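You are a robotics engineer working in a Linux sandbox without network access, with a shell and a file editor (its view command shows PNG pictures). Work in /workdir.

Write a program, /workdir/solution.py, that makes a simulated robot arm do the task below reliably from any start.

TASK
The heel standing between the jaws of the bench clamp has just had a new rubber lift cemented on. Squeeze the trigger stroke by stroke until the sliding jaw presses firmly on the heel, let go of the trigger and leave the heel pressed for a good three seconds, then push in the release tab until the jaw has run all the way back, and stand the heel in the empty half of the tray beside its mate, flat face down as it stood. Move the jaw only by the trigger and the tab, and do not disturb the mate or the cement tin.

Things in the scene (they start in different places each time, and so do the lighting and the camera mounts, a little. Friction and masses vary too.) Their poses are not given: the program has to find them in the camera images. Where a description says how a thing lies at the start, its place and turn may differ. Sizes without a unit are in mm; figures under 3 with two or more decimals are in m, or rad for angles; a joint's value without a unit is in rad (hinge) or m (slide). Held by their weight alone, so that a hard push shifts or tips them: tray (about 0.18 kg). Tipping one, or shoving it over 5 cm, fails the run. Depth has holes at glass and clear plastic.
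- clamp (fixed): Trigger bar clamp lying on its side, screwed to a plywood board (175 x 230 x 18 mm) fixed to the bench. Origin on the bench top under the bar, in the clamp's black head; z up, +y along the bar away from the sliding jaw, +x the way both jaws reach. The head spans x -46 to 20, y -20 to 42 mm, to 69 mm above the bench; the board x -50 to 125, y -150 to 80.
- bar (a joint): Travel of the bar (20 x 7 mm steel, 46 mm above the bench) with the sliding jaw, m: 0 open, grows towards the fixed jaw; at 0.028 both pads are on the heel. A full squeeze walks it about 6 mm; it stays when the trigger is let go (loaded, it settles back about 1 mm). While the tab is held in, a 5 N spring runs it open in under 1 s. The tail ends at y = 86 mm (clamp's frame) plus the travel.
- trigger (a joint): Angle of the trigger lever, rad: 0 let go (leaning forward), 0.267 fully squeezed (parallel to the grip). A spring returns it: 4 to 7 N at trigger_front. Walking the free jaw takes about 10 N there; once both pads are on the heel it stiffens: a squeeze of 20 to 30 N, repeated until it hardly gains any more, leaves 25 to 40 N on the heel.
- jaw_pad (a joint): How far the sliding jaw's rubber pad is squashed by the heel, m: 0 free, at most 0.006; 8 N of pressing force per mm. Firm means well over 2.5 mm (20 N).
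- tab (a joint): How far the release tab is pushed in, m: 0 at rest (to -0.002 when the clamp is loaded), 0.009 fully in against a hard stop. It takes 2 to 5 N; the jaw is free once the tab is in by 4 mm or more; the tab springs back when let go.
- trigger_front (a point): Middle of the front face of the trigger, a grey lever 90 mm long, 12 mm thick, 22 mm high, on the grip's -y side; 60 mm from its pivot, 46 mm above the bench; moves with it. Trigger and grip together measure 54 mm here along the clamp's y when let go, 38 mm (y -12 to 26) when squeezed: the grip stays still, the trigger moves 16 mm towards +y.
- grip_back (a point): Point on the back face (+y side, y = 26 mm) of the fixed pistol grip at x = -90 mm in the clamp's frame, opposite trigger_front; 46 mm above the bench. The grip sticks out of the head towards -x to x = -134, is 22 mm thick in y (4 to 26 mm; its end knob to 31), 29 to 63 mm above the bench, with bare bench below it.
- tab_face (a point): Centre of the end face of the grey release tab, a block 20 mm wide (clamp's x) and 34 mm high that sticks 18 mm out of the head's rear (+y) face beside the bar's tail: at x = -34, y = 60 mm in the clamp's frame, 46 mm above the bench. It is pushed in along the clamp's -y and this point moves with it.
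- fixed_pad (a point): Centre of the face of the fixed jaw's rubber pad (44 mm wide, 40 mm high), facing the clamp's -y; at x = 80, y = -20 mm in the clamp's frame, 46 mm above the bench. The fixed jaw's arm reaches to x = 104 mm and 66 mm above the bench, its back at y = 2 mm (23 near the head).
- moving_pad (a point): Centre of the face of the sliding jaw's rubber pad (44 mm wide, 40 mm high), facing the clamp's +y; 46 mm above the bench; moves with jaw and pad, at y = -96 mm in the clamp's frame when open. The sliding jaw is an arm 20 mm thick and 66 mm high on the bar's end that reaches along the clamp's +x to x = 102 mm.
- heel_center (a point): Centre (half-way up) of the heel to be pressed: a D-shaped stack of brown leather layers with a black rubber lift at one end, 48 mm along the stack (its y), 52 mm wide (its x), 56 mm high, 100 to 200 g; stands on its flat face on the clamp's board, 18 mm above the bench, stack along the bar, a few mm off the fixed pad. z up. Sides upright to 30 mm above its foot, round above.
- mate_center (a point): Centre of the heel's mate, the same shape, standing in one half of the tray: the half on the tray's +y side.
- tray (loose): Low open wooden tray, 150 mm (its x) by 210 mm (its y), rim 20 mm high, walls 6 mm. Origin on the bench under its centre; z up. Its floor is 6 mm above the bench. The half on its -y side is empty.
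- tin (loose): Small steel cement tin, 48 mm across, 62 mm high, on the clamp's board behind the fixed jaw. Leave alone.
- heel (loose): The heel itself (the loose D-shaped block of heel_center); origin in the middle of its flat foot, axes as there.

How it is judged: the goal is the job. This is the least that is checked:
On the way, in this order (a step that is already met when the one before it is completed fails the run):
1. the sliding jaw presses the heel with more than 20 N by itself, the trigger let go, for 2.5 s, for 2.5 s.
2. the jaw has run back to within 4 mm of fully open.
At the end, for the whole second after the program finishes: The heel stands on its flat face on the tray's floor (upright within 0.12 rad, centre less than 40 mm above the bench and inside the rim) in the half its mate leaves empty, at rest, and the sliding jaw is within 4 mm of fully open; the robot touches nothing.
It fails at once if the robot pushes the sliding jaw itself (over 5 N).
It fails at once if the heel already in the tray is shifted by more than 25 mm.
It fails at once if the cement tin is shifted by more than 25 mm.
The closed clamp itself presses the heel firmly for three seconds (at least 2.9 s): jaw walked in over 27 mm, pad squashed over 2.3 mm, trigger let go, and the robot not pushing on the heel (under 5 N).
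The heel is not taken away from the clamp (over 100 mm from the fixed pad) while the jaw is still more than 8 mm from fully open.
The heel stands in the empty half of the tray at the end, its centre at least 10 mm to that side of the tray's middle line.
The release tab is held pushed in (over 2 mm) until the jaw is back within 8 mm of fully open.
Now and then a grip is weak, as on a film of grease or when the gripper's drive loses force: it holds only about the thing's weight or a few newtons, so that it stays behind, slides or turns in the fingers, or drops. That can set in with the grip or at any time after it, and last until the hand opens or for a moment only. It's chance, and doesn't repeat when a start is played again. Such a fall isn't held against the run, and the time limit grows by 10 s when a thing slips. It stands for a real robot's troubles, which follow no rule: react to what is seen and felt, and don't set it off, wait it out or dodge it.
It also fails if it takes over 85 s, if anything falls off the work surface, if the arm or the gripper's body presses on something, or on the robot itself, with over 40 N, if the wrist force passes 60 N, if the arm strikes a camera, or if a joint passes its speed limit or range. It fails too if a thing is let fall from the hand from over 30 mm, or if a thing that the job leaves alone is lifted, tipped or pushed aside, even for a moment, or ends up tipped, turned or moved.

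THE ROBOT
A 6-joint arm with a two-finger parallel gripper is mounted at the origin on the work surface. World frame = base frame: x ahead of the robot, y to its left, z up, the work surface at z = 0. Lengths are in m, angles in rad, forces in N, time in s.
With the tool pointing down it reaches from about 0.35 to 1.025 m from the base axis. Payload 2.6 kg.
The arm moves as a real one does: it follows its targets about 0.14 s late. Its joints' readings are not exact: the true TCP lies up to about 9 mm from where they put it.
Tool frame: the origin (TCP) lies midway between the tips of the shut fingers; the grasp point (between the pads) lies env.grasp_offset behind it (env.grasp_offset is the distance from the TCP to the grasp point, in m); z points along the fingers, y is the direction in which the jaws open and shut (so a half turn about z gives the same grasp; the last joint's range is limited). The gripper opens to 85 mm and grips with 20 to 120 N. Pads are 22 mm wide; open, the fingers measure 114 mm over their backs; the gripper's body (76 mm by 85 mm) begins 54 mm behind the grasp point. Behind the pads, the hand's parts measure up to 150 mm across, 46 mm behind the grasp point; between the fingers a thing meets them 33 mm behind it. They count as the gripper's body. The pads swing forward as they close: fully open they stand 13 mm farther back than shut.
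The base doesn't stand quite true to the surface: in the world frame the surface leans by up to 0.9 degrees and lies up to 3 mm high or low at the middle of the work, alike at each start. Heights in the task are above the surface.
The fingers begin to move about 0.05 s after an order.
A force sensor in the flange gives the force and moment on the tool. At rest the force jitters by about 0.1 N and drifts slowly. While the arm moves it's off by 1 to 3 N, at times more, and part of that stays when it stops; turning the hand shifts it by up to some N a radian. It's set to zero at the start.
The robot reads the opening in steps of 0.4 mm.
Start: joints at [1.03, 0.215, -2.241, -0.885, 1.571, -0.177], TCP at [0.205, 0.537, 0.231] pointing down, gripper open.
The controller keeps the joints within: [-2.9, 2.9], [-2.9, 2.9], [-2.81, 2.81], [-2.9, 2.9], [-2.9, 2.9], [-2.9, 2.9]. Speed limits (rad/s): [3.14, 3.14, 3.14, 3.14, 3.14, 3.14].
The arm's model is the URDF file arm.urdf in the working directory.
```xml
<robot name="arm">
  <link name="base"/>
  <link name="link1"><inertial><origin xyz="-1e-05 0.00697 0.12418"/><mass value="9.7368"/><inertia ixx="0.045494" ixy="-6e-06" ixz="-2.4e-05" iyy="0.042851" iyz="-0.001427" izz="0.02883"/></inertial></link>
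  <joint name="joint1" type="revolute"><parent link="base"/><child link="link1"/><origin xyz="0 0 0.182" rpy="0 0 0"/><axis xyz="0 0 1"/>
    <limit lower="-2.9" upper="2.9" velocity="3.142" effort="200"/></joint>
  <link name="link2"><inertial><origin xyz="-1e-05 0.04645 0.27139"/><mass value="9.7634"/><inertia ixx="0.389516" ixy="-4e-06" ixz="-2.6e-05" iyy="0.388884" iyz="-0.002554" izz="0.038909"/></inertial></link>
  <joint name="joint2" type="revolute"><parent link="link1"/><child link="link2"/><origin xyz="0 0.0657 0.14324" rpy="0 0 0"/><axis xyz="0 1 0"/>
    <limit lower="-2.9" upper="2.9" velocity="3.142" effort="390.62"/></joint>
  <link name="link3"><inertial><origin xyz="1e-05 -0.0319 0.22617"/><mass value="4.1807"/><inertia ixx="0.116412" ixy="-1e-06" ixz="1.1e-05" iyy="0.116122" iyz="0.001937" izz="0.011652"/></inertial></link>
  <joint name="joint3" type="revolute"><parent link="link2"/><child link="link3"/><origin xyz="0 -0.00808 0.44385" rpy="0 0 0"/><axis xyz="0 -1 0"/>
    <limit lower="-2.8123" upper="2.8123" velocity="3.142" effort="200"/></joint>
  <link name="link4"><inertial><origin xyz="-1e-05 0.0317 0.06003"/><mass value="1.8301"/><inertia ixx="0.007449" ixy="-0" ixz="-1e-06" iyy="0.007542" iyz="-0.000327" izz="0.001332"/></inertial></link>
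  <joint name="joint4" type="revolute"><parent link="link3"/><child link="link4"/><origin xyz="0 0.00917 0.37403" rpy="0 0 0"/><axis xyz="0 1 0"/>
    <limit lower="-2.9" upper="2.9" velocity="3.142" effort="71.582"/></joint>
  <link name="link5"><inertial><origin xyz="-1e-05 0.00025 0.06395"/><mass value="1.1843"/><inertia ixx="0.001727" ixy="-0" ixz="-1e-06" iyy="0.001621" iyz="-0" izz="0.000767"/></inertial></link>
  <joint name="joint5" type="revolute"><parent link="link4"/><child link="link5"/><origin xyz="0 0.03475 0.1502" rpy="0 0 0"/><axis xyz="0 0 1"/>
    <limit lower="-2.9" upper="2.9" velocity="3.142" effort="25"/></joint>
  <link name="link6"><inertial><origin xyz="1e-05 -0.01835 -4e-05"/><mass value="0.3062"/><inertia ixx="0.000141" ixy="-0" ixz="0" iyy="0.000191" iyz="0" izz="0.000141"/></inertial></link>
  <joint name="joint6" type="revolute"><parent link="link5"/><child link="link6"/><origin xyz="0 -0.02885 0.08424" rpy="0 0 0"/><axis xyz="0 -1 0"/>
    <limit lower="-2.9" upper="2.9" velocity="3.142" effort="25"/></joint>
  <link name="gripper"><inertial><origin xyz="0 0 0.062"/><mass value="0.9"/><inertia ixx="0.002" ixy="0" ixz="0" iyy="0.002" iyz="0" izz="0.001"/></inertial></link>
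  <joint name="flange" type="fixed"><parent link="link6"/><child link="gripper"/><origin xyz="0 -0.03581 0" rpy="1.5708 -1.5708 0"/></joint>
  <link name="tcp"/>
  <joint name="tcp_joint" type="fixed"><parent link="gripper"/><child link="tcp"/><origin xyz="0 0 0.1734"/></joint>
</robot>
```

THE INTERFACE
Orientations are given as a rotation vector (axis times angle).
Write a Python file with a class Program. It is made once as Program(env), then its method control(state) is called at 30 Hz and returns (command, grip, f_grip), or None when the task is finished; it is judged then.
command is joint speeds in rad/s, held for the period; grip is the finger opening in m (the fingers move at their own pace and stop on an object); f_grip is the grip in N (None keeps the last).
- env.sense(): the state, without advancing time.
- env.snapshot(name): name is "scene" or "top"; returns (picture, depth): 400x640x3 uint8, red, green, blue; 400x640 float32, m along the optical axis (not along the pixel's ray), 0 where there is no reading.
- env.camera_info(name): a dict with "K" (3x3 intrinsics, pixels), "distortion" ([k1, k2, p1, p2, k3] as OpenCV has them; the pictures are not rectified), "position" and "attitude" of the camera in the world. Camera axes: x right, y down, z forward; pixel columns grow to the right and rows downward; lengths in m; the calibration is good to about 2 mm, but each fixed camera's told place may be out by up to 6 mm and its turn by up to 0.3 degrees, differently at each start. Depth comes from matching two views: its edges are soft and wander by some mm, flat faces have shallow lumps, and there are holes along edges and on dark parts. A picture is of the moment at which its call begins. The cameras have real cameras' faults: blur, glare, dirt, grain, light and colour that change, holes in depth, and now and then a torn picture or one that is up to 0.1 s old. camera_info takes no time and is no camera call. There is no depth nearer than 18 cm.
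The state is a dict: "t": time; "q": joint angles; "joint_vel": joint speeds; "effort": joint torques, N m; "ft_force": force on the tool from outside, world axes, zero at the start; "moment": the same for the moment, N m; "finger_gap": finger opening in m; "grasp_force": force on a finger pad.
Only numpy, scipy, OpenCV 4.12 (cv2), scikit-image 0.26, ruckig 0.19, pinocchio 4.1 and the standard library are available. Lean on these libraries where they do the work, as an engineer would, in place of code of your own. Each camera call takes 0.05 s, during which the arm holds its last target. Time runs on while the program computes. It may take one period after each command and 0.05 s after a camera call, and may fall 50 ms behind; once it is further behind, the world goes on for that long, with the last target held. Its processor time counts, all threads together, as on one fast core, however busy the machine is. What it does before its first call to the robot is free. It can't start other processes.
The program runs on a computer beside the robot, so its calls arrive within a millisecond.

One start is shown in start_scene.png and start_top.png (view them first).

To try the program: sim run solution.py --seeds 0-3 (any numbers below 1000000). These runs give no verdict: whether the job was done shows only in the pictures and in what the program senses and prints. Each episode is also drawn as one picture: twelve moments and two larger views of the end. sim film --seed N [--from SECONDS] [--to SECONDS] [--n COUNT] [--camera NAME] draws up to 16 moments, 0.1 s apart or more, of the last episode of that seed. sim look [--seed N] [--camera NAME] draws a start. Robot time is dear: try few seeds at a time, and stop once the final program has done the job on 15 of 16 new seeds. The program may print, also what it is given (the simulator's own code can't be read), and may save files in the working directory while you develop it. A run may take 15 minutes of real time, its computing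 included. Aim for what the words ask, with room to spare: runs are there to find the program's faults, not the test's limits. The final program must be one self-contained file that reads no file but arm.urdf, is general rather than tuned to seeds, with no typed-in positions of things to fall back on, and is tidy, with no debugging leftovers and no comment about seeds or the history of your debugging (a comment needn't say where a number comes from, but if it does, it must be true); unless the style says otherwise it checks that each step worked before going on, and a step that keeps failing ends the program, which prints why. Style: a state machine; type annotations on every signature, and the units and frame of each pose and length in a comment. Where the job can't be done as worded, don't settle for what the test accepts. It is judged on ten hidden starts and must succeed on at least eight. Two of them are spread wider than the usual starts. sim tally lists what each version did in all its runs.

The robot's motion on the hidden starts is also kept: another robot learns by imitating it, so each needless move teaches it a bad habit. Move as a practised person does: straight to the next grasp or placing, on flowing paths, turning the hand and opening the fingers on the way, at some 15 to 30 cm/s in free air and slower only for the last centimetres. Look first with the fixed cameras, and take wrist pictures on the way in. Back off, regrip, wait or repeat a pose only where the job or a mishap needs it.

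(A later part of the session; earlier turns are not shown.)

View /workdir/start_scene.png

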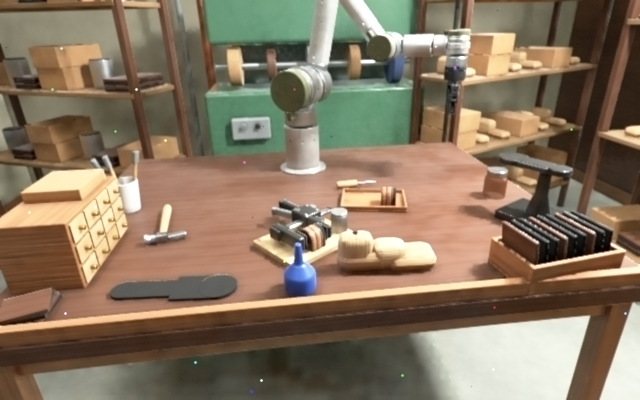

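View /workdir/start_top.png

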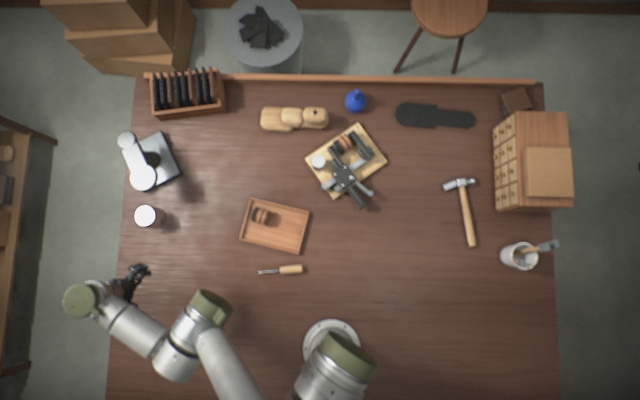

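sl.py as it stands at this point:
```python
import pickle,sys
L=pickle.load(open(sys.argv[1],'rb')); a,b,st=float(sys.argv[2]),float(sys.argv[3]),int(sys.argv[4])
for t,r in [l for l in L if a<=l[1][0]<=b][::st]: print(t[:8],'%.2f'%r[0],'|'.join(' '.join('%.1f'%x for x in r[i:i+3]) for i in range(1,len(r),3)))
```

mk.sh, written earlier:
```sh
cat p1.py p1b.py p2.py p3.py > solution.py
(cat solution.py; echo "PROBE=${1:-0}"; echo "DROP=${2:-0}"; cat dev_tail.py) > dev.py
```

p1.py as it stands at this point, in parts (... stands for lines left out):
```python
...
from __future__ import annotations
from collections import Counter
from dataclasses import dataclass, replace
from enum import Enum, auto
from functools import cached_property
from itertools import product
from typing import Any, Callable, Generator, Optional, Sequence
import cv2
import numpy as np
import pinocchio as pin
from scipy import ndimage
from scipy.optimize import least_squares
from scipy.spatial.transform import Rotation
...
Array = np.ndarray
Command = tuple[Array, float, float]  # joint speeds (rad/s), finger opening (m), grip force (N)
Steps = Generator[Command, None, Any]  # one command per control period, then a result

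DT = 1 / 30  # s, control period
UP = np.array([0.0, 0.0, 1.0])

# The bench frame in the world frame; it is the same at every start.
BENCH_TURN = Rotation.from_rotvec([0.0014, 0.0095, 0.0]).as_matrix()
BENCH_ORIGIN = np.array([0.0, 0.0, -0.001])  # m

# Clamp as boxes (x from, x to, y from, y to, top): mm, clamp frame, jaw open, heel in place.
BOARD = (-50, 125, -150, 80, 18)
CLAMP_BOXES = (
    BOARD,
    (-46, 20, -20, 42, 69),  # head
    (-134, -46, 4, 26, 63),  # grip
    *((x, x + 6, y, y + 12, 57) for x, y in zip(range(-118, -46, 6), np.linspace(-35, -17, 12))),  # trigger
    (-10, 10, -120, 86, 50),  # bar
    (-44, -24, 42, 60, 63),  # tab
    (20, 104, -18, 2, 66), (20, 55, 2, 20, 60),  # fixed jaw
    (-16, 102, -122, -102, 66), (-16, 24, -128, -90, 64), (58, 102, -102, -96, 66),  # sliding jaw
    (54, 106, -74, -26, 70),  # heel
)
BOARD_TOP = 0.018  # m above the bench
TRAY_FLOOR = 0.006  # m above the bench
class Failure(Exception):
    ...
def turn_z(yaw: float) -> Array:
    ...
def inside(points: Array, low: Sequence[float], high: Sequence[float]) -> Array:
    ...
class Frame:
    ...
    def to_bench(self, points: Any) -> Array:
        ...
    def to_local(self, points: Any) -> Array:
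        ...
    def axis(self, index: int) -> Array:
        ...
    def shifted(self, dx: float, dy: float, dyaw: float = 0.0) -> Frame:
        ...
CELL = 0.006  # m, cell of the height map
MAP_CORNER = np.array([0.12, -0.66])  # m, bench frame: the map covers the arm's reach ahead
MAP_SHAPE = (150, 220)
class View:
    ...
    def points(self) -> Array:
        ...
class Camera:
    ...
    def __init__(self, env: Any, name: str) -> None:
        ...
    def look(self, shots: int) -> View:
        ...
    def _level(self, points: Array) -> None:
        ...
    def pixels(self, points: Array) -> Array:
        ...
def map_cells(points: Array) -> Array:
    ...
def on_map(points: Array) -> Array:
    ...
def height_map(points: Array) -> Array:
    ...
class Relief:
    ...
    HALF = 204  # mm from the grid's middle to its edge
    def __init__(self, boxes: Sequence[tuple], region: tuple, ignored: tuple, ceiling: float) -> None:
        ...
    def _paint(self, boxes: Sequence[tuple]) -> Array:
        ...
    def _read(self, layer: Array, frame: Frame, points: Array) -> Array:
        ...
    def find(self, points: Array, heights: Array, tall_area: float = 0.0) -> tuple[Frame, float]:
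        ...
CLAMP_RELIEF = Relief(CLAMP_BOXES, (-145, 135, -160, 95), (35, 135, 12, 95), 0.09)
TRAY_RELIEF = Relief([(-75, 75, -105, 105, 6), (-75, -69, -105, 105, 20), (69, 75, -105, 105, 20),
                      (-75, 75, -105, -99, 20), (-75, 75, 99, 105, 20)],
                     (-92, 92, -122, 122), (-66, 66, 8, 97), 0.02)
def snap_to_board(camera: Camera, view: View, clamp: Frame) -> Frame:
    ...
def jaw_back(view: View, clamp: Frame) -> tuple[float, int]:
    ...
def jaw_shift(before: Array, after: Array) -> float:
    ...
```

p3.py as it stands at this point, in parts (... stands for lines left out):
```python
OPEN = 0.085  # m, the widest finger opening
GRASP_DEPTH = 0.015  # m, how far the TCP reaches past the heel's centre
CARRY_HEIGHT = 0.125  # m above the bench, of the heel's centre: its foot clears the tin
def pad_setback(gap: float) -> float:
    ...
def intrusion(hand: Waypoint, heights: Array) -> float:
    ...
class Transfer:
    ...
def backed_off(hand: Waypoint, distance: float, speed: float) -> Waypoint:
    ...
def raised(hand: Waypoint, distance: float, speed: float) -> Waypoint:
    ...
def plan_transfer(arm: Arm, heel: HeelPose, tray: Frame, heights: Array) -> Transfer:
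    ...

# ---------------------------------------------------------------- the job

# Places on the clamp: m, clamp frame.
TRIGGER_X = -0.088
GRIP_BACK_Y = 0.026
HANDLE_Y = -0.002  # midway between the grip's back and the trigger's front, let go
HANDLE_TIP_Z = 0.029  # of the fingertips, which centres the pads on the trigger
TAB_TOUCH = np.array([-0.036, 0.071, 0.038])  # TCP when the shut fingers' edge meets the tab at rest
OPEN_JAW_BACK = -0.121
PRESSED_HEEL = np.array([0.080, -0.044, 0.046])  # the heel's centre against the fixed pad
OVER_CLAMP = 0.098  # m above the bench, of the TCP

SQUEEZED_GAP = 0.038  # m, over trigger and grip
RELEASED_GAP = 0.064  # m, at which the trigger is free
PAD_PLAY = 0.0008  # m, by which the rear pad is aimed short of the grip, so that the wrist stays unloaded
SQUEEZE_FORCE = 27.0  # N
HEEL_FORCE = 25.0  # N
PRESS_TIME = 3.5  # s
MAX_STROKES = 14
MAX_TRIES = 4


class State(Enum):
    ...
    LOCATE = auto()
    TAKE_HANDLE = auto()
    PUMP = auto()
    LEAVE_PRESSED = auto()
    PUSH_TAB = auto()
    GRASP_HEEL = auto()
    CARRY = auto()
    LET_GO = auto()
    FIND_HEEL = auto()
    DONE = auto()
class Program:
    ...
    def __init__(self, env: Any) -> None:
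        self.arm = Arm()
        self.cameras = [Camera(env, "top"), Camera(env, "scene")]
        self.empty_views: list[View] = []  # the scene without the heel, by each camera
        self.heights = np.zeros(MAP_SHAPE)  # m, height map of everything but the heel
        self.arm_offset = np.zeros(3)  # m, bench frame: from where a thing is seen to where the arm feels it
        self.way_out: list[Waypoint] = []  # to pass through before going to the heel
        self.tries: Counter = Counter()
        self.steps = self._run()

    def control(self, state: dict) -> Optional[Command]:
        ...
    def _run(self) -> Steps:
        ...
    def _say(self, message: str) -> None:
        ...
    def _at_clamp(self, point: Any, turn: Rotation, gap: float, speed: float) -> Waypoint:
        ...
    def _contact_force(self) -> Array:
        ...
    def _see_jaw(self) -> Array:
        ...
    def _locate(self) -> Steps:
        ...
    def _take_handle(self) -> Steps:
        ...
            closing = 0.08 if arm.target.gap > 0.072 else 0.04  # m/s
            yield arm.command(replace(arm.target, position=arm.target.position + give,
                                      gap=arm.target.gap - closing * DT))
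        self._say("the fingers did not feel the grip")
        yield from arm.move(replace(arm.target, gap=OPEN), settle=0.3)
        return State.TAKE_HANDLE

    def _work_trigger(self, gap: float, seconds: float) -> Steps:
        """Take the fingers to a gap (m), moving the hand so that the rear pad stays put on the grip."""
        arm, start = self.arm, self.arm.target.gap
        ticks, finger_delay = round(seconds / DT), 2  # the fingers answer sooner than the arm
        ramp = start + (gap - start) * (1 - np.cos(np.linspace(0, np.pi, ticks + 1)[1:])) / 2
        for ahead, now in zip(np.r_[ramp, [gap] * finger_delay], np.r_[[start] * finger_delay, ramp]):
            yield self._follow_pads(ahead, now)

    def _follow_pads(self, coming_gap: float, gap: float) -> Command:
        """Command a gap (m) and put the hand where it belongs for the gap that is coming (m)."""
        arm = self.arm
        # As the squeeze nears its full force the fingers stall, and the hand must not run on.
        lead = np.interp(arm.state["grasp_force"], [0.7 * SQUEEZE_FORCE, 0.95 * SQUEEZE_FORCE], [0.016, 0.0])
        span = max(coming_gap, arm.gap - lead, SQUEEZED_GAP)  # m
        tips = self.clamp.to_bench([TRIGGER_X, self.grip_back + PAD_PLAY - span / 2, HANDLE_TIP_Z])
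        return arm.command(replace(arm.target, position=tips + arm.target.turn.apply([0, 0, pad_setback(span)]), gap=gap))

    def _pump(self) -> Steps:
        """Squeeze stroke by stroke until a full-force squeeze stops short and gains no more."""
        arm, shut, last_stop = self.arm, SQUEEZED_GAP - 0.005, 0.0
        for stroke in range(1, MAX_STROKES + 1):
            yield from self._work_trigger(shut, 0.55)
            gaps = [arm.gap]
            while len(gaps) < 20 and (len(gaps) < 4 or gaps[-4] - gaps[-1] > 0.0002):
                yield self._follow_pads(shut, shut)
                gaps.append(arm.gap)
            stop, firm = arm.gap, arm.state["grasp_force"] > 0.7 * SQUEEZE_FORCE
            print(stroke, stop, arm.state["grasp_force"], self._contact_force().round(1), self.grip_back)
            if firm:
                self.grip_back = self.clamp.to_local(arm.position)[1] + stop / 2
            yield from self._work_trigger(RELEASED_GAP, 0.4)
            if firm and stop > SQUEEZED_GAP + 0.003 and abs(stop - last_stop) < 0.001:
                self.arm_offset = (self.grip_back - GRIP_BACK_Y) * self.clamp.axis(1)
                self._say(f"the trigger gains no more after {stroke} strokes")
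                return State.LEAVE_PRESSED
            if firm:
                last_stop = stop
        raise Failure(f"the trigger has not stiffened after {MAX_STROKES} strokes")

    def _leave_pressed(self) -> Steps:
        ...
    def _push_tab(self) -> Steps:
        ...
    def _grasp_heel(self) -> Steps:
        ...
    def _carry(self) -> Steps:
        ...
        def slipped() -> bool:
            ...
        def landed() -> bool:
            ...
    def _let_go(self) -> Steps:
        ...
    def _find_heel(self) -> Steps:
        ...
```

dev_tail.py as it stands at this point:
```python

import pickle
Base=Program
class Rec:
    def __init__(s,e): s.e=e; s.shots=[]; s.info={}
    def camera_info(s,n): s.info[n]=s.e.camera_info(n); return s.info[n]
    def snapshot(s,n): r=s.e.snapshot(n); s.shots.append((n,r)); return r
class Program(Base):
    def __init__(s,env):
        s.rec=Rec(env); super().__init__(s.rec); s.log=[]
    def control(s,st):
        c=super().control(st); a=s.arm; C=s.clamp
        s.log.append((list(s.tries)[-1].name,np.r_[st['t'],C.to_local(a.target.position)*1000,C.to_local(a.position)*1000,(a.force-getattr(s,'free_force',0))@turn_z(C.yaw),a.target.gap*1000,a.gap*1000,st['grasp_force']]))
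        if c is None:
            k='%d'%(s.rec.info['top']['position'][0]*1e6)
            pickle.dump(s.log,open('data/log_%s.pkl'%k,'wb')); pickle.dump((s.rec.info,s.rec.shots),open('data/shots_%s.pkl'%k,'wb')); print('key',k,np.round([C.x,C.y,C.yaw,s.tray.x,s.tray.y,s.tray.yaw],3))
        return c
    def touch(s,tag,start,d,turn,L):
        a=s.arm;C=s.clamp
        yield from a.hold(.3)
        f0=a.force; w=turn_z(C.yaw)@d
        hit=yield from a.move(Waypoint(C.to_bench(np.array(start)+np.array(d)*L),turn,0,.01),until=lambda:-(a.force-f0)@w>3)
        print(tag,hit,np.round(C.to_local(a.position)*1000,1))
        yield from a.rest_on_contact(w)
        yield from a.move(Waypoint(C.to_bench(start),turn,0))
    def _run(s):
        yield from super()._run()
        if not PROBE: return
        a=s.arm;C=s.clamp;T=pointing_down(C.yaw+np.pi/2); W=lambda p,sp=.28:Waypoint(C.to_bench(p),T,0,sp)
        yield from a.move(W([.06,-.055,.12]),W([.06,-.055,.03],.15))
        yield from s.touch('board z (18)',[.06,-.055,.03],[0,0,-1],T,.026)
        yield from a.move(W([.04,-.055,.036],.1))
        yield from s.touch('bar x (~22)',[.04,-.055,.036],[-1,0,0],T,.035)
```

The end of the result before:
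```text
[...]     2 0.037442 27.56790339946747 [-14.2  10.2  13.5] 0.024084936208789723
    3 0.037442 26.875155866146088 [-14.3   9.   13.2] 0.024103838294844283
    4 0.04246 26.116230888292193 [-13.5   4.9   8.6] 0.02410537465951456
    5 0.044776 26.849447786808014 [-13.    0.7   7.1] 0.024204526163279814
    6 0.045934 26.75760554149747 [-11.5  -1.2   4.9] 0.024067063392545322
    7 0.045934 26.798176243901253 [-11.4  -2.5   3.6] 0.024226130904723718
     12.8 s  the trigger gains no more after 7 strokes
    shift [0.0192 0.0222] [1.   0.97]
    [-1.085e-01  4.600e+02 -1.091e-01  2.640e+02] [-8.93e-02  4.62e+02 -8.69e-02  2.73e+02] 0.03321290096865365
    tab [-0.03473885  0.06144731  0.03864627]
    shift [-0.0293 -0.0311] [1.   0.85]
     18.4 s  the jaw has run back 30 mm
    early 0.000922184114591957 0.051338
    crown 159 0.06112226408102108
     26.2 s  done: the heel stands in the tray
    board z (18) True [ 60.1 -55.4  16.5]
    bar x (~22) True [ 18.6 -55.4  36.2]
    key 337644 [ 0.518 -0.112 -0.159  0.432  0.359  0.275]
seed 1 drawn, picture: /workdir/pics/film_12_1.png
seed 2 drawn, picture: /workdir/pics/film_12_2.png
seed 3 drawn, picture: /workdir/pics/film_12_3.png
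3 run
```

```bash
cd /workdir; python3 sl.py data/log_313127.pkl 3.8 7.2 2 | cut -c5-; echo;  python3 sl.py data/log_337644.pkl 3.8 6.6 2| cut -c5-; python3 - <<'E'
import pickle,glob,numpy as np
for f in glob.glob('data/log_3?????.pkl'):
    L=pickle.load(open(f,'rb')); r=np.array([x for t,x in L if t=='GRASP_HEEL'])[-18:]
    print(f); print(r[:,11].round(0)); print((r[:,7]-r[0,7]).round(1)); print(r[:,12].round(1))
E
```

```text
_HAN 3.80 -88.0 -2.0 34.0|-87.2 -1.9 60.2|-5.3 0.5 0.1|85.0 84.9 0.0
_HAN 3.87 -88.0 -2.0 28.6|-87.3 -1.9 50.2|-6.6 0.6 -0.7|85.0 84.9 0.0
_HAN 3.93 -88.0 -2.0 25.8|-87.5 -1.7 41.0|-6.8 0.9 -1.8|85.0 84.9 0.0
_HAN 4.00 -88.0 -2.0 25.0|-87.8 -1.4 33.8|-6.5 0.9 -1.3|85.0 84.9 0.0
_HAN 4.07 -88.0 -2.0 24.9|-87.9 -1.3 29.2|-5.8 1.4 -0.7|85.0 84.9 0.0
_HAN 4.13 -88.0 -2.0 24.9|-87.8 -1.6 27.2|-5.8 0.6 -0.6|85.0 84.9 0.0
_HAN 4.20 -88.0 -2.0 24.9|-87.6 -2.0 26.6|0.0 0.0 0.0|82.3 84.9 0.0
_HAN 4.27 -88.0 -2.0 24.9|-87.5 -2.2 26.4|0.1 0.1 0.1|77.0 83.8 0.0
_HAN 4.33 -88.0 -2.0 24.9|-87.5 -2.4 26.2|-0.1 0.3 0.1|71.7 78.4 0.0
_HAN 4.40 -88.0 -2.0 24.9|-87.6 -2.4 26.0|-0.3 0.4 0.1|69.0 73.0 0.0
_HAN 4.47 -88.0 -2.0 24.9|-87.7 -2.4 25.7|-0.3 0.3 -0.2|66.3 69.5 0.0
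_HAN 4.53 -88.0 -2.0 24.9|-87.8 -2.4 25.5|-0.2 0.2 -0.2|63.7 66.8 0.0
_HAN 4.60 -88.0 -2.0 24.9|-87.9 -2.3 25.3|-0.0 0.1 -0.1|61.0 64.1 0.0
_HAN 4.67 -88.0 -2.0 24.9|-88.0 -3.2 25.6|-1.2 -2.8 1.5|58.3 61.4 0.4
_HAN 4.73 -88.0 -2.0 24.9|-87.9 -3.5 25.6|-1.3 -2.8 2.3|55.7 58.7 0.6
_HAN 4.80 -88.0 -2.0 24.9|-88.0 -3.5 25.6|-0.9 -2.5 2.7|53.0 56.4 0.7
_HAN 4.87 -88.0 -2.0 24.9|-88.1 -3.9 25.7|0.0 -3.6 4.1|50.3 53.7 2.1
 4.93 -88.0 -1.7 26.1|-88.1 -3.4 26.0|-10.2 7.9 22.5|50.3 51.0 14.5
 5.00 -88.0 -0.8 26.4|-88.1 -3.1 26.0|-6.2 5.1 16.9|49.7 50.6 10.6
 5.07 -88.0 0.7 26.9|-88.1 -2.9 26.0|-9.6 8.2 22.2|47.8 50.2 14.3
 5.13 -88.0 2.3 27.4|-88.0 -2.2 26.1|-12.2 16.6 32.2|45.0 48.6 19.2
 5.20 -88.0 4.0 27.8|-87.9 -1.2 26.3|-11.6 18.7 36.7|41.7 46.7 21.2
 5.27 -88.0 4.1 27.8|-87.9 0.3 26.6|-10.6 19.7 36.8|38.4 43.6 21.7
 5.33 -88.0 4.1 27.8|-87.9 2.1 26.8|-11.4 21.0 38.0|35.5 40.1 21.9
 5.40 -88.0 4.1 27.8|-87.9 3.1 27.0|-10.7 20.1 36.7|33.7 37.8 22.9
 5.47 -88.0 4.1 27.8|-88.0 3.1 27.0|-10.4 19.3 35.8|33.0 37.8 22.9
 5.53 -88.0 4.1 27.8|-88.0 3.1 27.0|-10.4 19.0 35.7|33.0 37.8 23.0
 5.60 -88.0 3.8 27.8|-88.0 3.1 27.1|-10.7 19.0 35.4|33.0 37.8 23.0
 5.67 -88.0 3.8 27.8|-88.0 3.1 27.0|-10.8 19.0 35.5|33.5 37.8 23.1
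 5.73 -88.0 0.6 27.0|-88.0 3.1 27.0|-10.6 19.1 35.5|37.5 37.8 23.0
 5.80 -88.0 -3.4 25.6|-88.0 3.1 27.0|-10.6 19.0 35.5|44.5 37.8 23.0
 5.87 -88.0 -6.9 24.1|-88.4 1.5 26.2|1.7 -0.8 0.1|52.5 42.1 1.5
 5.93 -88.0 -8.9 23.2|-88.1 -2.4 25.9|0.2 0.3 -1.4|59.5 49.8 0.3
 6.00 -88.0 -9.2 23.0|-87.2 -6.1 25.8|-0.4 -0.5 1.3|63.5 57.5 0.0
 6.07 -88.0 -9.0 23.1|-87.4 -8.8 25.1|0.5 -0.5 0.7|64.0 62.9 0.0
 6.13 -88.0 -7.9 23.7|-87.5 -9.6 24.4|0.3 1.5 1.1|63.7 64.1 0.6
 6.20 -88.0 -5.7 24.7|-87.6 -9.5 24.1|0.2 2.1 1.3|61.4 63.7 0.6
 6.27 -88.0 -2.9 25.8|-87.5 -8.7 24.0|-0.6 8.4 6.3|57.1 62.1 3.4
 6.33 -88.0 0.1 26.8|-87.1 -6.9 24.0|-1.6 18.4 13.7|51.5 58.3 8.0
 6.40 -88.0 2.9 27.6|-87.0 -4.5 24.2|-8.4 24.3 32.3|45.5 53.7 18.4
 6.47 -88.0 3.8 27.8|-87.4 -1.9 24.8|-4.9 17.3 32.5|39.9 48.2 20.9
 6.53 -88.0 3.8 27.8|-87.5 1.1 25.5|-5.7 19.4 33.7|35.6 42.5 22.1
 6.60 -88.0 3.8 27.8|-87.6 3.3 26.1|-4.2 19.6 32.4|33.3 37.8 23.4
 6.67 -88.0 3.8 27.8|-87.6 3.4 26.1|-1.8 15.0 27.0|33.0 37.8 24.6
 6.73 -88.0 3.8 27.8|-87.6 3.4 26.1|-3.8 14.5 27.6|33.0 37.8 24.4
 6.80 -88.0 4.1 27.8|-87.6 3.4 26.1|-3.1 14.6 26.6|33.0 37.8 24.3
 6.87 -88.0 2.7 27.5|-87.6 3.4 26.1|-3.0 14.9 26.7|35.1 37.8 24.4
 6.93 -88.0 -1.2 26.3|-87.6 3.4 26.1|-3.3 14.7 26.2|40.8 37.8 24.2
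 7.00 -88.0 -5.0 24.8|-88.0 2.8 25.8|2.9 0.3 3.4|48.5 39.0 4.1
 7.07 -88.0 -7.9 23.6|-88.7 0.4 25.2|2.7 -4.9 -4.0|56.2 45.5 2.6
 7.13 -88.0 -8.9 23.0|-87.9 -3.2 25.4|1.8 -1.3 -0.5|61.9 53.7 1.3
 7.20 -88.0 -8.9 23.0|-87.8 -6.5 24.9|-1.0 -0.2 0.1|64.0 60.6 0.0

_HAN 3.82 -88.0 -2.0 24.9|-88.0 -1.4 31.9|1.6 -1.9 -0.6|85.0 84.9 0.0
_HAN 3.88 -88.0 -2.0 24.9|-88.0 -1.5 28.3|0.4 -2.2 -1.0|85.0 84.9 0.0
_HAN 3.95 -88.0 -2.0 24.9|-87.8 -1.8 26.9|0.9 -2.1 -0.7|85.0 84.9 0.0
_HAN 4.02 -88.0 -2.0 24.9|-87.5 -1.9 26.5|0.4 0.2 -0.0|79.7 84.9 0.0
_HAN 4.08 -88.0 -2.0 24.9|-87.3 -2.0 26.4|-0.2 0.1 0.1|74.3 81.1 0.0
_HAN 4.15 -88.0 -2.0 24.9|-87.3 -2.1 26.2|0.1 -0.0 0.0|70.3 75.7 0.0
_HAN 4.22 -88.0 -2.0 24.9|-87.4 -2.1 25.9|0.2 0.2 0.2|67.7 71.0 0.0
_HAN 4.28 -88.0 -2.0 24.9|-87.6 -2.1 25.6|-0.1 0.3 0.3|65.0 68.3 0.0
_HAN 4.35 -88.0 -2.0 24.9|-87.7 -2.2 25.4|-0.4 -0.3 0.0|62.3 65.6 0.0
_HAN 4.42 -88.0 -2.0 24.9|-87.8 -2.3 25.3|-0.4 -0.2 0.3|59.7 62.9 0.0
_HAN 4.48 -88.0 -2.0 24.9|-87.8 -2.3 25.1|-0.4 -0.1 0.5|57.0 60.2 0.0
_HAN 4.55 -88.0 -2.0 24.9|-87.9 -2.4 25.1|-0.3 0.3 1.2|54.3 57.5 0.7
 4.62 -88.0 -1.3 25.5|-87.8 -3.1 25.3|-3.2 1.2 5.2|53.0 54.8 4.0
 4.68 -88.0 -0.5 25.8|-87.9 -2.2 25.3|-4.5 2.8 6.2|52.8 53.3 4.7
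 4.75 -88.0 0.8 26.3|-87.9 -2.1 25.3|-3.6 5.5 7.1|51.3 52.9 5.2
 4.82 -88.0 2.6 26.9|-87.9 -1.6 25.4|-6.0 8.3 11.3|48.6 51.7 7.2
 4.88 -88.0 4.6 27.4|-87.9 -0.5 25.7|-12.7 12.5 23.4|45.0 49.4 16.4
 4.95 -88.0 6.1 27.8|-87.8 1.1 26.0|-17.0 14.1 27.8|41.0 46.3 18.5
 5.02 -88.0 6.1 27.8|-87.7 3.0 26.4|-20.8 15.1 27.6|37.4 42.5 20.3
 5.08 -88.0 6.1 27.8|-87.7 4.8 26.9|-22.2 15.7 28.9|34.7 39.0 22.2
 5.15 -88.0 6.1 27.8|-87.7 5.4 27.1|-14.1 11.6 17.1|33.2 37.4 25.9
 5.22 -88.0 6.1 27.8|-87.7 5.4 27.1|-20.4 11.9 24.4|33.0 37.4 26.5
 5.28 -88.0 6.1 27.8|-87.7 5.4 27.1|-18.4 12.0 22.3|33.0 37.4 26.4
 5.35 -88.0 5.9 27.8|-87.7 5.4 27.1|-18.8 11.9 23.0|33.0 37.4 26.3
 5.42 -88.0 4.5 27.5|-87.7 5.4 27.1|-18.9 11.6 22.8|35.1 37.4 26.3
 5.48 -88.0 0.6 26.3|-87.7 5.4 27.1|-18.8 11.7 23.1|40.8 37.4 26.4
 5.55 -88.0 -3.2 24.8|-87.7 4.7 26.9|-7.0 3.6 4.0|48.5 39.0 7.9
 5.62 -88.0 -6.1 23.6|-87.1 1.5 26.5|0.5 -0.2 -3.6|56.2 45.5 1.2
 5.68 -88.0 -7.1 23.0|-86.9 -1.9 26.2|4.0 0.1 1.0|61.9 53.7 1.4
 5.75 -88.0 -7.1 23.0|-88.4 -4.7 24.1|-0.1 -0.3 -0.2|64.0 60.6 0.0
 5.82 -88.0 -6.5 23.3|-88.5 -6.5 23.2|0.8 -0.5 0.2|64.0 63.7 0.0
 5.88 -88.0 -4.8 24.1|-88.3 -7.2 23.0|0.2 0.1 -0.4|62.8 64.1 0.0
 5.95 -88.0 -2.3 25.2|-88.2 -7.1 23.1|-0.1 -0.1 0.6|59.5 62.9 0.4
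 6.02 -88.0 0.6 26.3|-88.0 -5.7 23.2|-0.9 10.2 6.3|54.4 60.2 3.5
 6.08 -88.0 3.6 27.2|-87.6 -3.5 23.6|-1.6 14.4 7.3|48.5 56.0 4.2
 6.15 -88.0 5.9 27.8|-87.6 -1.0 24.5|-18.7 14.9 21.3|42.6 50.6 17.7
 6.22 -88.0 5.9 27.8|-87.7 1.9 25.5|-24.8 15.6 27.2|37.5 44.8 21.7
 6.28 -88.0 5.9 27.8|-87.7 4.6 26.3|-23.4 17.5 26.9|34.2 39.4 23.0
 6.35 -88.0 5.9 27.8|-87.8 5.4 26.5|-12.7 11.3 11.4|33.0 37.4 27.9
 6.42 -88.0 5.9 27.8|-87.8 5.4 26.5|-12.2 9.4 10.6|33.0 37.4 27.2
 6.48 -88.0 5.9 27.8|-87.8 5.4 26.5|-14.2 10.2 13.5|33.0 37.4 27.6
 6.55 -88.0 5.9 27.8|-87.8 5.4 26.5|-13.5 9.5 12.3|33.5 37.4 27.3
data/log_324606.pkl
[82. 82. 82. 81. 78. 75. 73. 70. 68. 65. 62. 59. 57. 54. 52. 51. 51. 51.]
[ 0.  -0.3 -0.3 -0.2 -0.3 -0.2 -0.2 -0.7 -0.5 -1.2 -4.6 -4.7 -3.8 -4.4
 -6.7 -2.1 -2.2 -2.7]
[ 0.   0.   0.   0.   0.   0.   0.   0.   0.   0.6  1.8  2.   1.8  1.9
 14.7 26.8 27.3 27. ]
data/log_330434.pkl
[80. 80. 80. 80. 79. 76. 73. 71. 68. 65. 63. 60. 58. 55. 52. 51. 51. 51.]
[ 0.  -0.  -0.4 -0.7 -0.8 -0.7 -0.5 -0.6 -1.  -0.8 -0.7 -1.  -0.8 -0.6
 -2.1 -1.8 -2.  -1.5]
[ 0.   0.   0.   0.   0.   0.   0.   0.   0.   0.   0.   0.   0.   0.
  0.7 25.9 26.4 26.1]
data/log_337644.pkl
[82. 82. 82. 81. 78. 75. 73. 70. 68. 65. 62. 59. 57. 54. 52. 51. 51. 51.]
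[ 0.   0.   0.2  0.4  0.6  0.6  0.8  0.6  0.4  0.6  0.3  0.5 -3.3 -3.8
 -5.7 -0.6 -1.1 -1.1]
[ 0.   0.   0.   0.   0.   0.   0.   0.   0.   0.   0.   0.   1.6  1.9
 15.2 26.8 27.3 27. ]
data/log_313127.pkl
[82. 82. 82. 82. 81. 78. 75. 73. 70. 68. 65. 62. 59. 57. 54. 51. 51. 51.]
[ 0.   0.1  0.3  0.1  0.1  0.2  0.1  0.3  0.4  0.2  0.5  0.3  0.3  0.4
  4.  -2.4 -0.  -2.1]
[ 0.   0.   0.   0.   0.   0.   0.   0.   0.   0.   0.   0.   0.   0.
  1.6 14.8 26.7 27.6]
```

```bash
cd /workdir; python3 - <<'E'
s=open('p1.py').read()
s=s.replace("0.0, -0.001])  # m","0.0, -0.0027])  # m\nARM_OFFSET = np.array([-0.004, -0.002, 0.0])  # m, bench frame: from where things are seen to where they are felt")
s=s.replace("# The bench frame in the world frame; it is the same at every start.","# Calibration of the cell: the bench frame in the world frame (lean from the cameras, height by touch).")
open('p1.py','w').write(s)
s=open('p3.py').read()
s=s.replace("self.arm_offset = np.zeros(3)  # m, bench frame: from where a thing is seen to where the arm feels it","self.arm_offset = ARM_OFFSET  # m, bench frame; corrected by feeling the grip")
s=s.replace("self.arm_offset = (self.grip_back - GRIP_BACK_Y) * self.clamp.axis(1)","along = self.clamp.axis(1)\n                self.arm_offset = ARM_OFFSET + (self.grip_back - GRIP_BACK_Y - ARM_OFFSET @ along) * along")
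s=s.replace("def _work_trigger(self, gap: float, seconds: float)","def _work_trigger(self, gap: float, seconds: float, head_start: float)")
s=s.replace('''stays put on the grip."""
''','''stays put on the grip.

        The fingers answer sooner than the arm, which therefore gets a head start (s).
        """
''')
s=s.replace("round(seconds / DT), 2  # the fingers answer sooner than the arm","round(seconds / DT), round(head_start / DT)")
s=s.replace("(shut, 0.55)","(shut, 0.6, 0.13)").replace("(RELEASED_GAP, 0.4)","(RELEASED_GAP, 0.4, 0.07)")
s=s.replace('''        lead = np.interp(arm.state["grasp_force"], [0.7 * SQUEEZE_FORCE, 0.95 * SQUEEZE_FORCE], [0.016, 0.0])
''','''        on_trigger = arm.state["grasp_force"] - self._contact_force()[1] / 2  # N
        lead = np.interp(on_trigger, [0.5 * SQUEEZE_FORCE, 0.8 * SQUEEZE_FORCE], [0.018, 0.0])  # m
''').replace("arm.gap - lead, SQUEEZED_GAP)","arm.gap - lead, self.last_stop)")
s=s.replace('''        tips = self.clamp.to_bench([TRIGGER_X, self.grip_back + PAD_PLAY - span / 2, HANDLE_TIP_Z])
        return arm.command(replace(arm.target, position=tips + arm.target.turn.apply([0, 0, pad_setback(span)]), gap=gap))
''','''        tips = [TRIGGER_X + ARM_OFFSET @ self.clamp.axis(0), self.grip_back + PAD_PLAY - span / 2, HANDLE_TIP_Z]
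        tcp = self.clamp.to_bench(tips) + arm.target.turn.apply([0, 0, pad_setback(span)])  # m, bench frame
        return arm.command(replace(arm.target, position=tcp, gap=gap))
''')
s=s.replace("arm, shut, last_stop = self.arm, SQUEEZED_GAP - 0.005, 0.0","arm, shut = self.arm, SQUEEZED_GAP - 0.005").replace("stop - last_stop","stop - self.last_stop").replace("                last_stop = stop","                self.last_stop = stop")
s=s.replace("        self.tries: Counter","        self.last_stop = SQUEEZED_GAP  # m, the gap at which the last full-force squeeze ended\n        self.tries: Counter")
s=s.replace("PAD_PLAY = 0.0008","PAD_PLAY = 0.0012").replace("SQUEEZE_FORCE = 27.0","SQUEEZE_FORCE = 25.0").replace("HANDLE_TIP_Z = 0.029  # of the fingertips, which centres the pads on the trigger","HANDLE_TIP_Z = 0.033  # of the fingertips, just below the trigger")
open('p3.py','w').write(s)
s=open('dev_tail.py').read()
s=s.replace("print('key'","print('peak pump',max(np.linalg.norm(r[7:10]) for t,r in s.log if t=='PUMP').round(1),'key'")
open('dev_tail.py','w').write(s)
E
sh mk.sh 0; sim run dev.py --seeds 1; python3 sl.py data/log_313127.pkl 4.6 13 2 | cut -c5-
```

```text
seed 1: ran (28.71 s, 0.74 s of it while the program computed)
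  peaks (forces smoothed over 0.04 s; joint_speed as a share of its limit): {'wrist_N': 40.97, 'joint_speed': 0.46}
  printed:
    1 0.038214 21.0792638361454 [-10.8  18.5  35.2] 0.022309222429183033
    2 0.037442 29.3915855884552 [-8.7  2.3 15.8] 0.02214367501683029
    3 0.037442 29.237819015979767 [-8.9  0.3 16.9] 0.022065843718922944
    4 0.037828 23.4198859333992 [-13.1   2.3  22.3] 0.02208919767987509
    5 0.043618 24.781878534704447 [-12.   -0.7  19.9] 0.02218703138926932
    6 0.046706 24.245397672057152 [-6.  -3.4 12.4] 0.022109386540231504
    7 0.047864000000000004 22.615608628839254 [-4.9 -0.6 14.7] 0.022206699771061378
    8 0.04825 22.097901217639446 [-4.9  0.9 15.3] 0.02224230471150101
     15.3 s  the trigger gains no more after 8 strokes
    shift [0.024  0.0246] [0.98 0.93]
    [-1.136e-01  4.300e+02 -1.170e-01  4.540e+02] [-8.96e-02  4.20e+02 -9.23e-02  4.23e+02] 0.03170837927616032
    tab [-0.03607942  0.06160239  0.03774209]
    shift [-0.0295 -0.0341] [0.98 0.92]
     20.9 s  the jaw has run back 32 mm
     24.4 s  the heel has slipped from the fingers
    [(507, array([0., 0., 1.])), (507, array([0., 0., 1.])), (507, array([0., 0., 1.])), (507, array([0., 0., 1.])), (501, array([0., 0., 1.])), (501, array([-1.,  0.,  0.])), (501, array([-0.,  0., -1.])), (501, array([ 1.,  0., -0.]))]
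    heel [ 0.591 -0.605 -0.18 ] [ 0.609 -0.146 -0.18 ] [[1.0, 0.0, 0.0], [0.0, 1.0, 0.0], [0.0, 0.0, 1.0]]
     26.5 s  the heel is found standing
     26.5 s  giving up at GRASP_HEEL: no grasp of the heel is within reach
    peak pump 42.6 key 313127 [ 0.502 -0.166  0.154  0.548  0.4   -0.021]
seed 1 drawn, picture: /workdir/pics/film_13_1.png
1 run
_HAN 4.60 -92.3 -3.4 28.9|-92.1 -3.7 29.4|-0.1 0.3 0.1|62.3 65.6 0.0
_HAN 4.67 -92.3 -3.4 28.9|-92.3 -3.9 29.3|-1.3 -2.1 1.0|59.7 62.9 0.7
_HAN 4.73 -92.3 -3.4 28.9|-92.2 -4.7 29.6|-1.4 -2.1 2.2|57.0 60.2 0.4
_HAN 4.80 -92.3 -3.4 28.9|-92.2 -4.7 29.6|-1.1 -1.9 2.5|54.3 57.5 0.6
_HAN 4.87 -92.3 -3.4 28.9|-92.3 -4.8 29.5|-0.7 -2.3 2.9|51.7 54.8 0.8
 4.93 -92.3 -2.0 29.9|-92.3 -4.0 29.7|-9.2 9.6 20.7|51.7 52.5 13.3
 5.00 -92.3 -1.2 30.1|-92.2 -3.8 29.7|-8.0 8.5 19.2|51.7 52.1 12.6
 5.07 -92.3 0.0 30.6|-92.2 -3.8 29.7|-7.5 7.7 17.3|51.1 52.1 11.9
 5.13 -92.3 1.5 31.0|-92.3 -3.6 29.8|-8.4 11.3 22.0|49.5 51.7 15.1
 5.20 -92.3 3.2 31.5|-92.3 -3.0 30.0|-9.6 13.2 25.8|47.0 50.2 16.8
 5.27 -92.3 4.5 31.8|-92.3 -1.9 30.4|-9.3 13.4 26.3|44.0 47.9 18.2
 5.33 -92.3 4.5 31.8|-92.2 -0.4 30.7|-10.0 13.9 28.6|40.7 45.2 19.0
 5.40 -92.3 4.5 31.8|-92.2 1.1 31.0|-10.5 14.8 31.4|37.7 42.1 20.2
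 5.47 -92.3 4.5 31.8|-92.2 2.5 31.3|-11.5 18.6 36.6|35.2 39.4 20.2
 5.53 -92.3 4.5 31.8|-92.2 3.0 31.5|-10.6 18.7 35.8|33.6 38.2 21.0
 5.60 -92.3 4.5 31.8|-92.2 3.0 31.5|-10.8 18.8 35.2|33.0 38.2 21.1
 5.67 -92.3 4.5 31.8|-92.2 3.0 31.5|-10.8 18.6 35.2|33.0 38.2 21.1
 5.73 -92.3 4.3 31.8|-92.2 3.0 31.5|-10.8 18.5 35.2|33.0 38.2 21.1
 5.80 -92.3 4.3 31.8|-92.2 3.0 31.5|-10.7 18.5 35.2|33.5 38.2 21.1
 5.87 -92.3 1.1 31.0|-92.2 3.0 31.5|-10.5 18.6 35.3|37.5 38.2 21.1
 5.93 -92.3 -2.9 29.6|-92.2 3.0 31.5|-10.8 18.4 35.1|44.5 38.2 21.1
 6.00 -92.3 -6.4 28.1|-92.6 1.5 30.6|0.1 -1.6 0.5|52.5 42.1 1.6
 6.07 -92.3 -8.4 27.2|-92.1 -2.3 30.4|1.7 -0.6 -0.9|59.5 49.8 0.5
 6.13 -92.3 -8.7 27.0|-91.4 -6.0 30.2|1.5 -0.6 -0.3|63.5 57.5 0.7
 6.20 -92.3 -8.5 27.1|-91.8 -8.3 29.1|-1.0 0.8 0.4|64.0 62.9 0.0
 6.27 -92.3 -7.6 27.6|-92.0 -9.2 28.2|-0.8 0.8 0.4|64.0 64.1 0.0
 6.33 -92.3 -5.9 28.4|-92.2 -9.2 27.9|-0.8 1.1 -0.0|63.8 64.1 0.0
 6.40 -92.3 -3.6 29.3|-92.2 -9.1 27.9|-0.7 1.0 0.4|61.9 63.7 0.0
 6.47 -92.3 -0.9 30.3|-92.1 -8.8 27.8|-0.1 4.1 2.0|58.5 62.1 1.4
 6.53 -92.3 1.7 31.1|-92.2 -7.2 27.7|1.4 2.5 1.9|53.8 59.4 0.8
 6.60 -92.3 4.1 31.8|-93.2 -5.1 27.7|-1.1 -4.1 3.7|48.5 55.2 2.1
 6.67 -92.3 4.2 31.8|-94.0 -2.8 28.5|-5.8 -4.7 7.3|43.2 50.2 10.1
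 6.73 -92.3 4.2 31.8|-94.7 -0.1 29.3|-12.8 -1.5 16.1|38.5 44.8 11.8
 6.80 -92.3 4.2 31.8|-94.9 2.3 29.7|-14.9 7.6 23.7|35.1 39.8 16.4
 6.87 -92.3 4.2 31.8|-94.9 3.4 30.0|-8.6 2.1 14.7|33.2 37.4 29.4
 6.93 -92.3 4.2 31.8|-94.9 3.3 30.0|-10.0 3.8 17.0|33.0 37.4 29.8
 7.00 -92.3 4.2 31.8|-94.9 3.4 30.0|-8.9 2.6 16.0|33.0 37.4 29.6
 7.07 -92.3 4.2 31.8|-94.9 3.3 30.0|-9.4 2.4 16.4|33.0 37.4 29.5
 7.13 -92.3 2.9 31.5|-94.9 3.3 30.0|-9.3 2.6 16.6|35.1 37.4 29.6
 7.20 -92.3 -1.0 30.3|-94.9 3.4 30.0|-9.4 2.5 16.5|40.8 37.4 29.6
 7.27 -92.3 -4.9 28.8|-94.9 3.2 29.8|-0.8 -4.7 1.3|48.5 39.0 4.3
 7.33 -92.3 -7.7 27.6|-94.4 2.4 29.4|-0.0 -1.6 -3.3|56.2 45.5 1.7
 7.40 -92.3 -8.7 27.0|-93.0 -1.4 29.8|2.1 -2.5 -2.4|61.9 53.7 1.7
 7.47 -92.3 -8.7 27.0|-92.0 -5.5 29.8|-0.0 -0.4 1.0|64.0 60.6 0.0
 7.53 -92.3 -8.3 27.3|-91.7 -7.6 29.2|-0.4 0.3 0.2|64.0 63.7 0.0
 7.60 -92.3 -6.9 27.9|-92.0 -8.3 28.5|-0.2 0.7 0.3|64.0 64.1 0.0
 7.67 -92.3 -4.9 28.8|-92.1 -8.3 28.3|-0.2 0.2 0.2|63.1 64.1 0.0
 7.73 -92.3 -2.3 29.8|-91.9 -8.2 28.4|0.2 0.6 0.9|60.4 63.3 0.0
 7.80 -92.3 0.4 30.8|-91.9 -8.1 28.3|-2.4 2.1 4.6|56.2 61.0 1.9
 7.87 -92.3 2.9 31.5|-92.5 -6.3 28.2|-2.1 -4.5 2.2|51.2 57.1 2.9
 7.93 -92.3 4.5 31.9|-93.3 -4.0 28.4|-2.9 -8.0 7.6|45.8 52.5 5.3
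 8.00 -92.3 4.5 31.9|-94.0 -1.5 29.2|-10.0 -2.1 16.6|40.8 47.5 10.7
 8.07 -92.3 4.5 31.9|-94.5 1.1 29.7|-15.6 3.5 23.3|36.6 42.1 15.2
 8.13 -92.3 4.5 31.9|-94.4 3.3 30.0|-14.4 7.9 29.0|33.9 37.8 17.9
 8.20 -92.3 4.5 31.9|-94.5 3.4 30.1|-4.9 -1.7 11.9|33.0 37.4 28.2
 8.27 -92.3 4.5 31.9|-94.5 3.4 30.1|-10.5 1.3 18.7|33.0 37.4 29.6
 8.33 -92.3 4.6 31.9|-94.5 3.4 30.1|-8.9 0.3 16.9|33.0 37.4 29.2
 8.40 -92.3 4.5 31.9|-94.5 3.4 30.1|-9.2 0.8 17.5|33.5 37.4 29.5
 8.47 -92.3 1.0 31.0|-94.5 3.4 30.1|-9.3 0.4 17.1|37.5 37.4 29.3
 8.53 -92.3 -3.0 29.6|-94.5 3.4 30.1|-7.9 -1.0 14.3|44.5 37.4 25.5
 8.60 -92.3 -6.4 28.1|-94.2 3.0 29.6|-1.2 -2.9 0.9|52.5 42.1 2.3
 8.67 -92.3 -8.4 27.2|-93.5 1.2 29.4|0.4 -2.1 -3.3|59.5 49.8 1.8
 8.73 -92.3 -8.7 27.0|-92.3 -3.1 29.5|1.9 -2.0 -1.9|63.5 57.5 1.1
 8.80 -92.3 -8.6 27.1|-91.7 -6.3 29.3|-0.1 0.4 0.5|64.0 62.9 0.0
 8.87 -92.3 -7.7 27.6|-91.8 -7.7 28.5|-0.7 0.3 0.6|64.0 64.1 0.0
 8.93 -92.3 -5.9 28.4|-91.9 -8.1 28.2|-0.5 0.5 0.4|63.8 64.1 0.0
 9.00 -92.3 -3.6 29.3|-92.0 -8.0 28.1|-0.4 0.8 0.5|61.9 63.7 0.0
 9.07 -92.3 -1.0 30.3|-92.0 -8.1 28.2|-0.3 0.6 0.4|58.5 62.1 0.0
 9.13 -92.3 1.7 31.1|-91.9 -7.2 28.1|0.7 2.4 2.7|53.8 59.4 1.0
 9.20 -92.3 4.0 31.8|-92.9 -5.0 28.0|-0.4 -3.7 4.0|48.5 55.2 1.5
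 9.27 -92.3 4.6 31.9|-93.7 -2.8 28.7|-6.1 -3.3 9.3|43.2 50.2 12.4
 9.33 -92.3 4.6 31.9|-94.4 -0.2 29.4|-14.9 -0.9 21.1|38.5 44.8 14.2
 9.40 -92.3 4.6 31.9|-94.8 2.0 30.0|-18.3 4.6 28.6|35.1 40.1 20.1
 9.47 -92.3 4.4 31.8|-94.9 3.3 30.4|-13.0 1.8 21.1|33.2 37.8 22.9
 9.53 -92.3 4.4 31.8|-94.9 3.3 30.4|-13.9 2.8 23.2|33.0 37.8 23.9
 9.60 -92.3 4.4 31.8|-94.9 3.3 30.4|-13.3 2.4 22.8|33.0 37.8 23.6
 9.67 -92.3 4.5 31.8|-94.9 3.3 30.4|-13.3 2.0 22.2|33.0 37.8 23.3
 9.73 -92.3 3.0 31.5|-94.9 3.3 30.4|-13.3 2.4 22.7|35.1 37.8 23.5
 9.80 -92.3 -0.9 30.3|-94.9 3.3 30.4|-13.5 2.2 22.7|40.8 37.8 23.4
 9.87 -92.3 -4.7 28.8|-95.0 2.8 30.2|-3.0 -10.4 1.6|48.5 39.0 7.8
 9.93 -92.3 -7.6 27.6|-94.4 2.1 29.6|-2.1 -2.2 -2.7|56.2 45.5 1.3
 10.00 -92.3 -8.6 27.0|-93.1 -0.5 29.6|2.5 -1.3 -3.1|61.9 53.7 1.7
 10.07 -92.3 -8.6 27.0|-92.0 -4.7 29.6|2.1 -1.5 -0.6|64.0 60.6 0.9
 10.13 -92.3 -8.1 27.3|-91.9 -6.7 28.7|0.2 0.1 0.6|64.0 63.7 0.0
 10.20 -92.3 -6.8 27.9|-92.0 -7.6 28.1|0.5 0.2 0.8|64.0 64.1 0.0
 10.27 -92.3 -4.7 28.8|-92.1 -7.6 27.9|0.5 0.1 0.3|63.1 64.1 0.0
 10.33 -92.3 -2.2 29.8|-92.0 -7.6 28.0|0.5 0.3 0.4|60.4 63.3 0.0
 10.40 -92.3 0.5 30.8|-92.1 -7.6 27.9|0.3 0.1 0.3|56.2 61.0 0.0
 10.47 -92.3 3.0 31.5|-92.6 -6.2 27.9|-1.1 -4.1 2.4|51.2 57.1 1.4
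 10.53 -92.3 4.5 31.8|-93.5 -3.8 28.1|-1.0 -7.0 5.5|45.8 52.5 3.9
 10.60 -92.3 -0.4 30.5|-94.2 -1.7 29.2|-11.3 -2.1 18.8|40.8 47.5 21.8
 10.67 -92.3 1.6 31.1|-94.6 0.3 29.8|-11.6 -3.0 16.4|36.6 43.6 22.2
 10.73 -92.3 1.6 31.1|-94.6 0.3 29.8|-11.7 -0.3 20.6|33.9 43.6 25.0
 10.80 -92.3 1.6 31.1|-94.6 0.3 29.8|-12.2 -1.2 19.7|33.0 43.6 24.5
 10.87 -92.3 1.6 31.1|-94.6 0.3 29.8|-12.3 -1.4 19.3|33.0 43.6 24.4
 10.93 -92.3 1.5 31.1|-94.6 0.3 29.8|-12.0 -0.7 19.9|33.0 43.6 24.8
 11.00 -92.3 1.5 31.1|-94.6 0.3 29.8|-12.1 -1.3 19.5|33.5 43.6 24.6
 11.07 -92.3 1.1 31.0|-94.6 0.3 29.8|-12.1 -0.9 19.8|37.5 43.6 24.6
 11.13 -92.3 -2.9 29.6|-94.6 0.3 29.8|-12.0 -0.7 20.1|44.5 43.6 24.7
 11.20 -92.3 -6.4 28.1|-94.6 0.0 29.7|-10.1 -4.9 13.0|52.5 44.4 19.8
 11.27 -92.3 -8.4 27.2|-94.0 -1.4 29.1|-0.8 -11.0 -6.5|59.5 49.8 4.6
 11.33 -92.3 -8.7 27.0|-93.0 -2.6 28.9|1.9 0.4 -2.4|63.5 57.5 1.4
 11.40 -92.3 -8.6 27.1|-92.2 -5.8 29.2|0.2 -0.6 0.4|64.0 62.9 0.0
 11.47 -92.3 -7.7 27.6|-92.2 -7.0 28.3|0.4 0.0 0.0|64.0 64.1 0.0
 11.53 -92.3 -5.9 28.4|-92.1 -7.5 28.1|0.2 -0.3 0.4|63.8 64.1 0.0
 11.60 -92.3 -3.6 29.3|-92.1 -7.4 28.0|-0.1 0.7 0.4|61.9 63.7 0.0
 11.67 -92.3 -0.9 30.3|-92.1 -7.5 28.0|-0.0 -0.1 0.1|58.5 62.1 0.0
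 11.73 -92.3 1.5 31.1|-92.1 -7.1 28.0|0.5 -0.9 0.1|53.8 59.4 0.0
 11.80 -92.3 1.5 31.1|-92.9 -4.9 28.0|-1.2 -3.8 3.0|48.5 55.2 1.5
 11.87 -92.3 0.1 30.7|-93.6 -2.9 28.7|-8.6 -1.6 14.9|43.2 50.2 17.6
 11.93 -92.3 -0.0 30.6|-94.0 -1.2 29.3|-5.1 -5.2 9.7|38.5 46.7 22.9
 12.00 -92.3 -0.0 30.6|-94.0 -1.1 29.3|-5.3 -2.6 13.1|35.1 46.7 24.9
 12.07 -92.3 -0.0 30.6|-94.0 -1.1 29.3|-6.0 -4.3 11.9|33.2 46.7 23.9
 12.13 -92.3 -0.0 30.6|-94.0 -1.1 29.3|-6.0 -3.6 12.2|33.0 46.7 24.2
 12.20 -92.3 -0.0 30.6|-94.0 -1.1 29.3|-5.7 -3.0 12.4|33.0 46.7 24.4
 12.27 -92.3 0.1 30.6|-94.0 -1.1 29.3|-6.0 -3.8 12.0|33.0 46.7 24.1
 12.33 -92.3 0.1 30.6|-94.0 -1.1 29.3|-5.9 -3.7 12.5|35.1 46.7 24.2
 12.40 -92.3 -0.8 30.3|-94.0 -1.1 29.3|-5.9 -3.6 12.5|40.8 46.7 24.3
 12.47 -92.3 -4.7 28.8|-94.0 -1.1 29.3|-5.9 -3.7 12.5|48.5 46.7 24.2
 12.53 -92.3 -7.6 27.6|-94.2 -1.6 29.2|-0.8 -14.3 -2.6|56.2 47.9 12.3
 12.60 -92.3 -8.6 27.0|-93.4 -2.5 28.7|2.6 -6.9 -7.9|61.9 53.7 3.8
 12.67 -92.3 -8.6 27.0|-92.5 -4.1 29.1|0.5 0.5 1.2|64.0 60.6 0.3
 12.73 -92.3 -8.1 27.3|-92.3 -6.2 28.8|-0.8 -0.0 1.0|64.0 63.7 0.0
 12.80 -92.3 -6.8 27.9|-92.2 -7.0 28.2|-0.3 0.5 0.3|64.0 64.1 0.0
 12.87 -92.3 -4.7 28.8|-92.2 -7.2 28.0|-0.2 0.4 0.2|63.1 64.1 0.0
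 12.93 -92.3 -2.2 29.8|-92.1 -7.1 28.1|0.0 0.9 0.4|60.4 63.3 0.0
 13.00 -92.3 0.1 30.6|-92.2 -7.2 28.1|-0.3 -0.0 0.4|56.2 61.0 0.0
```

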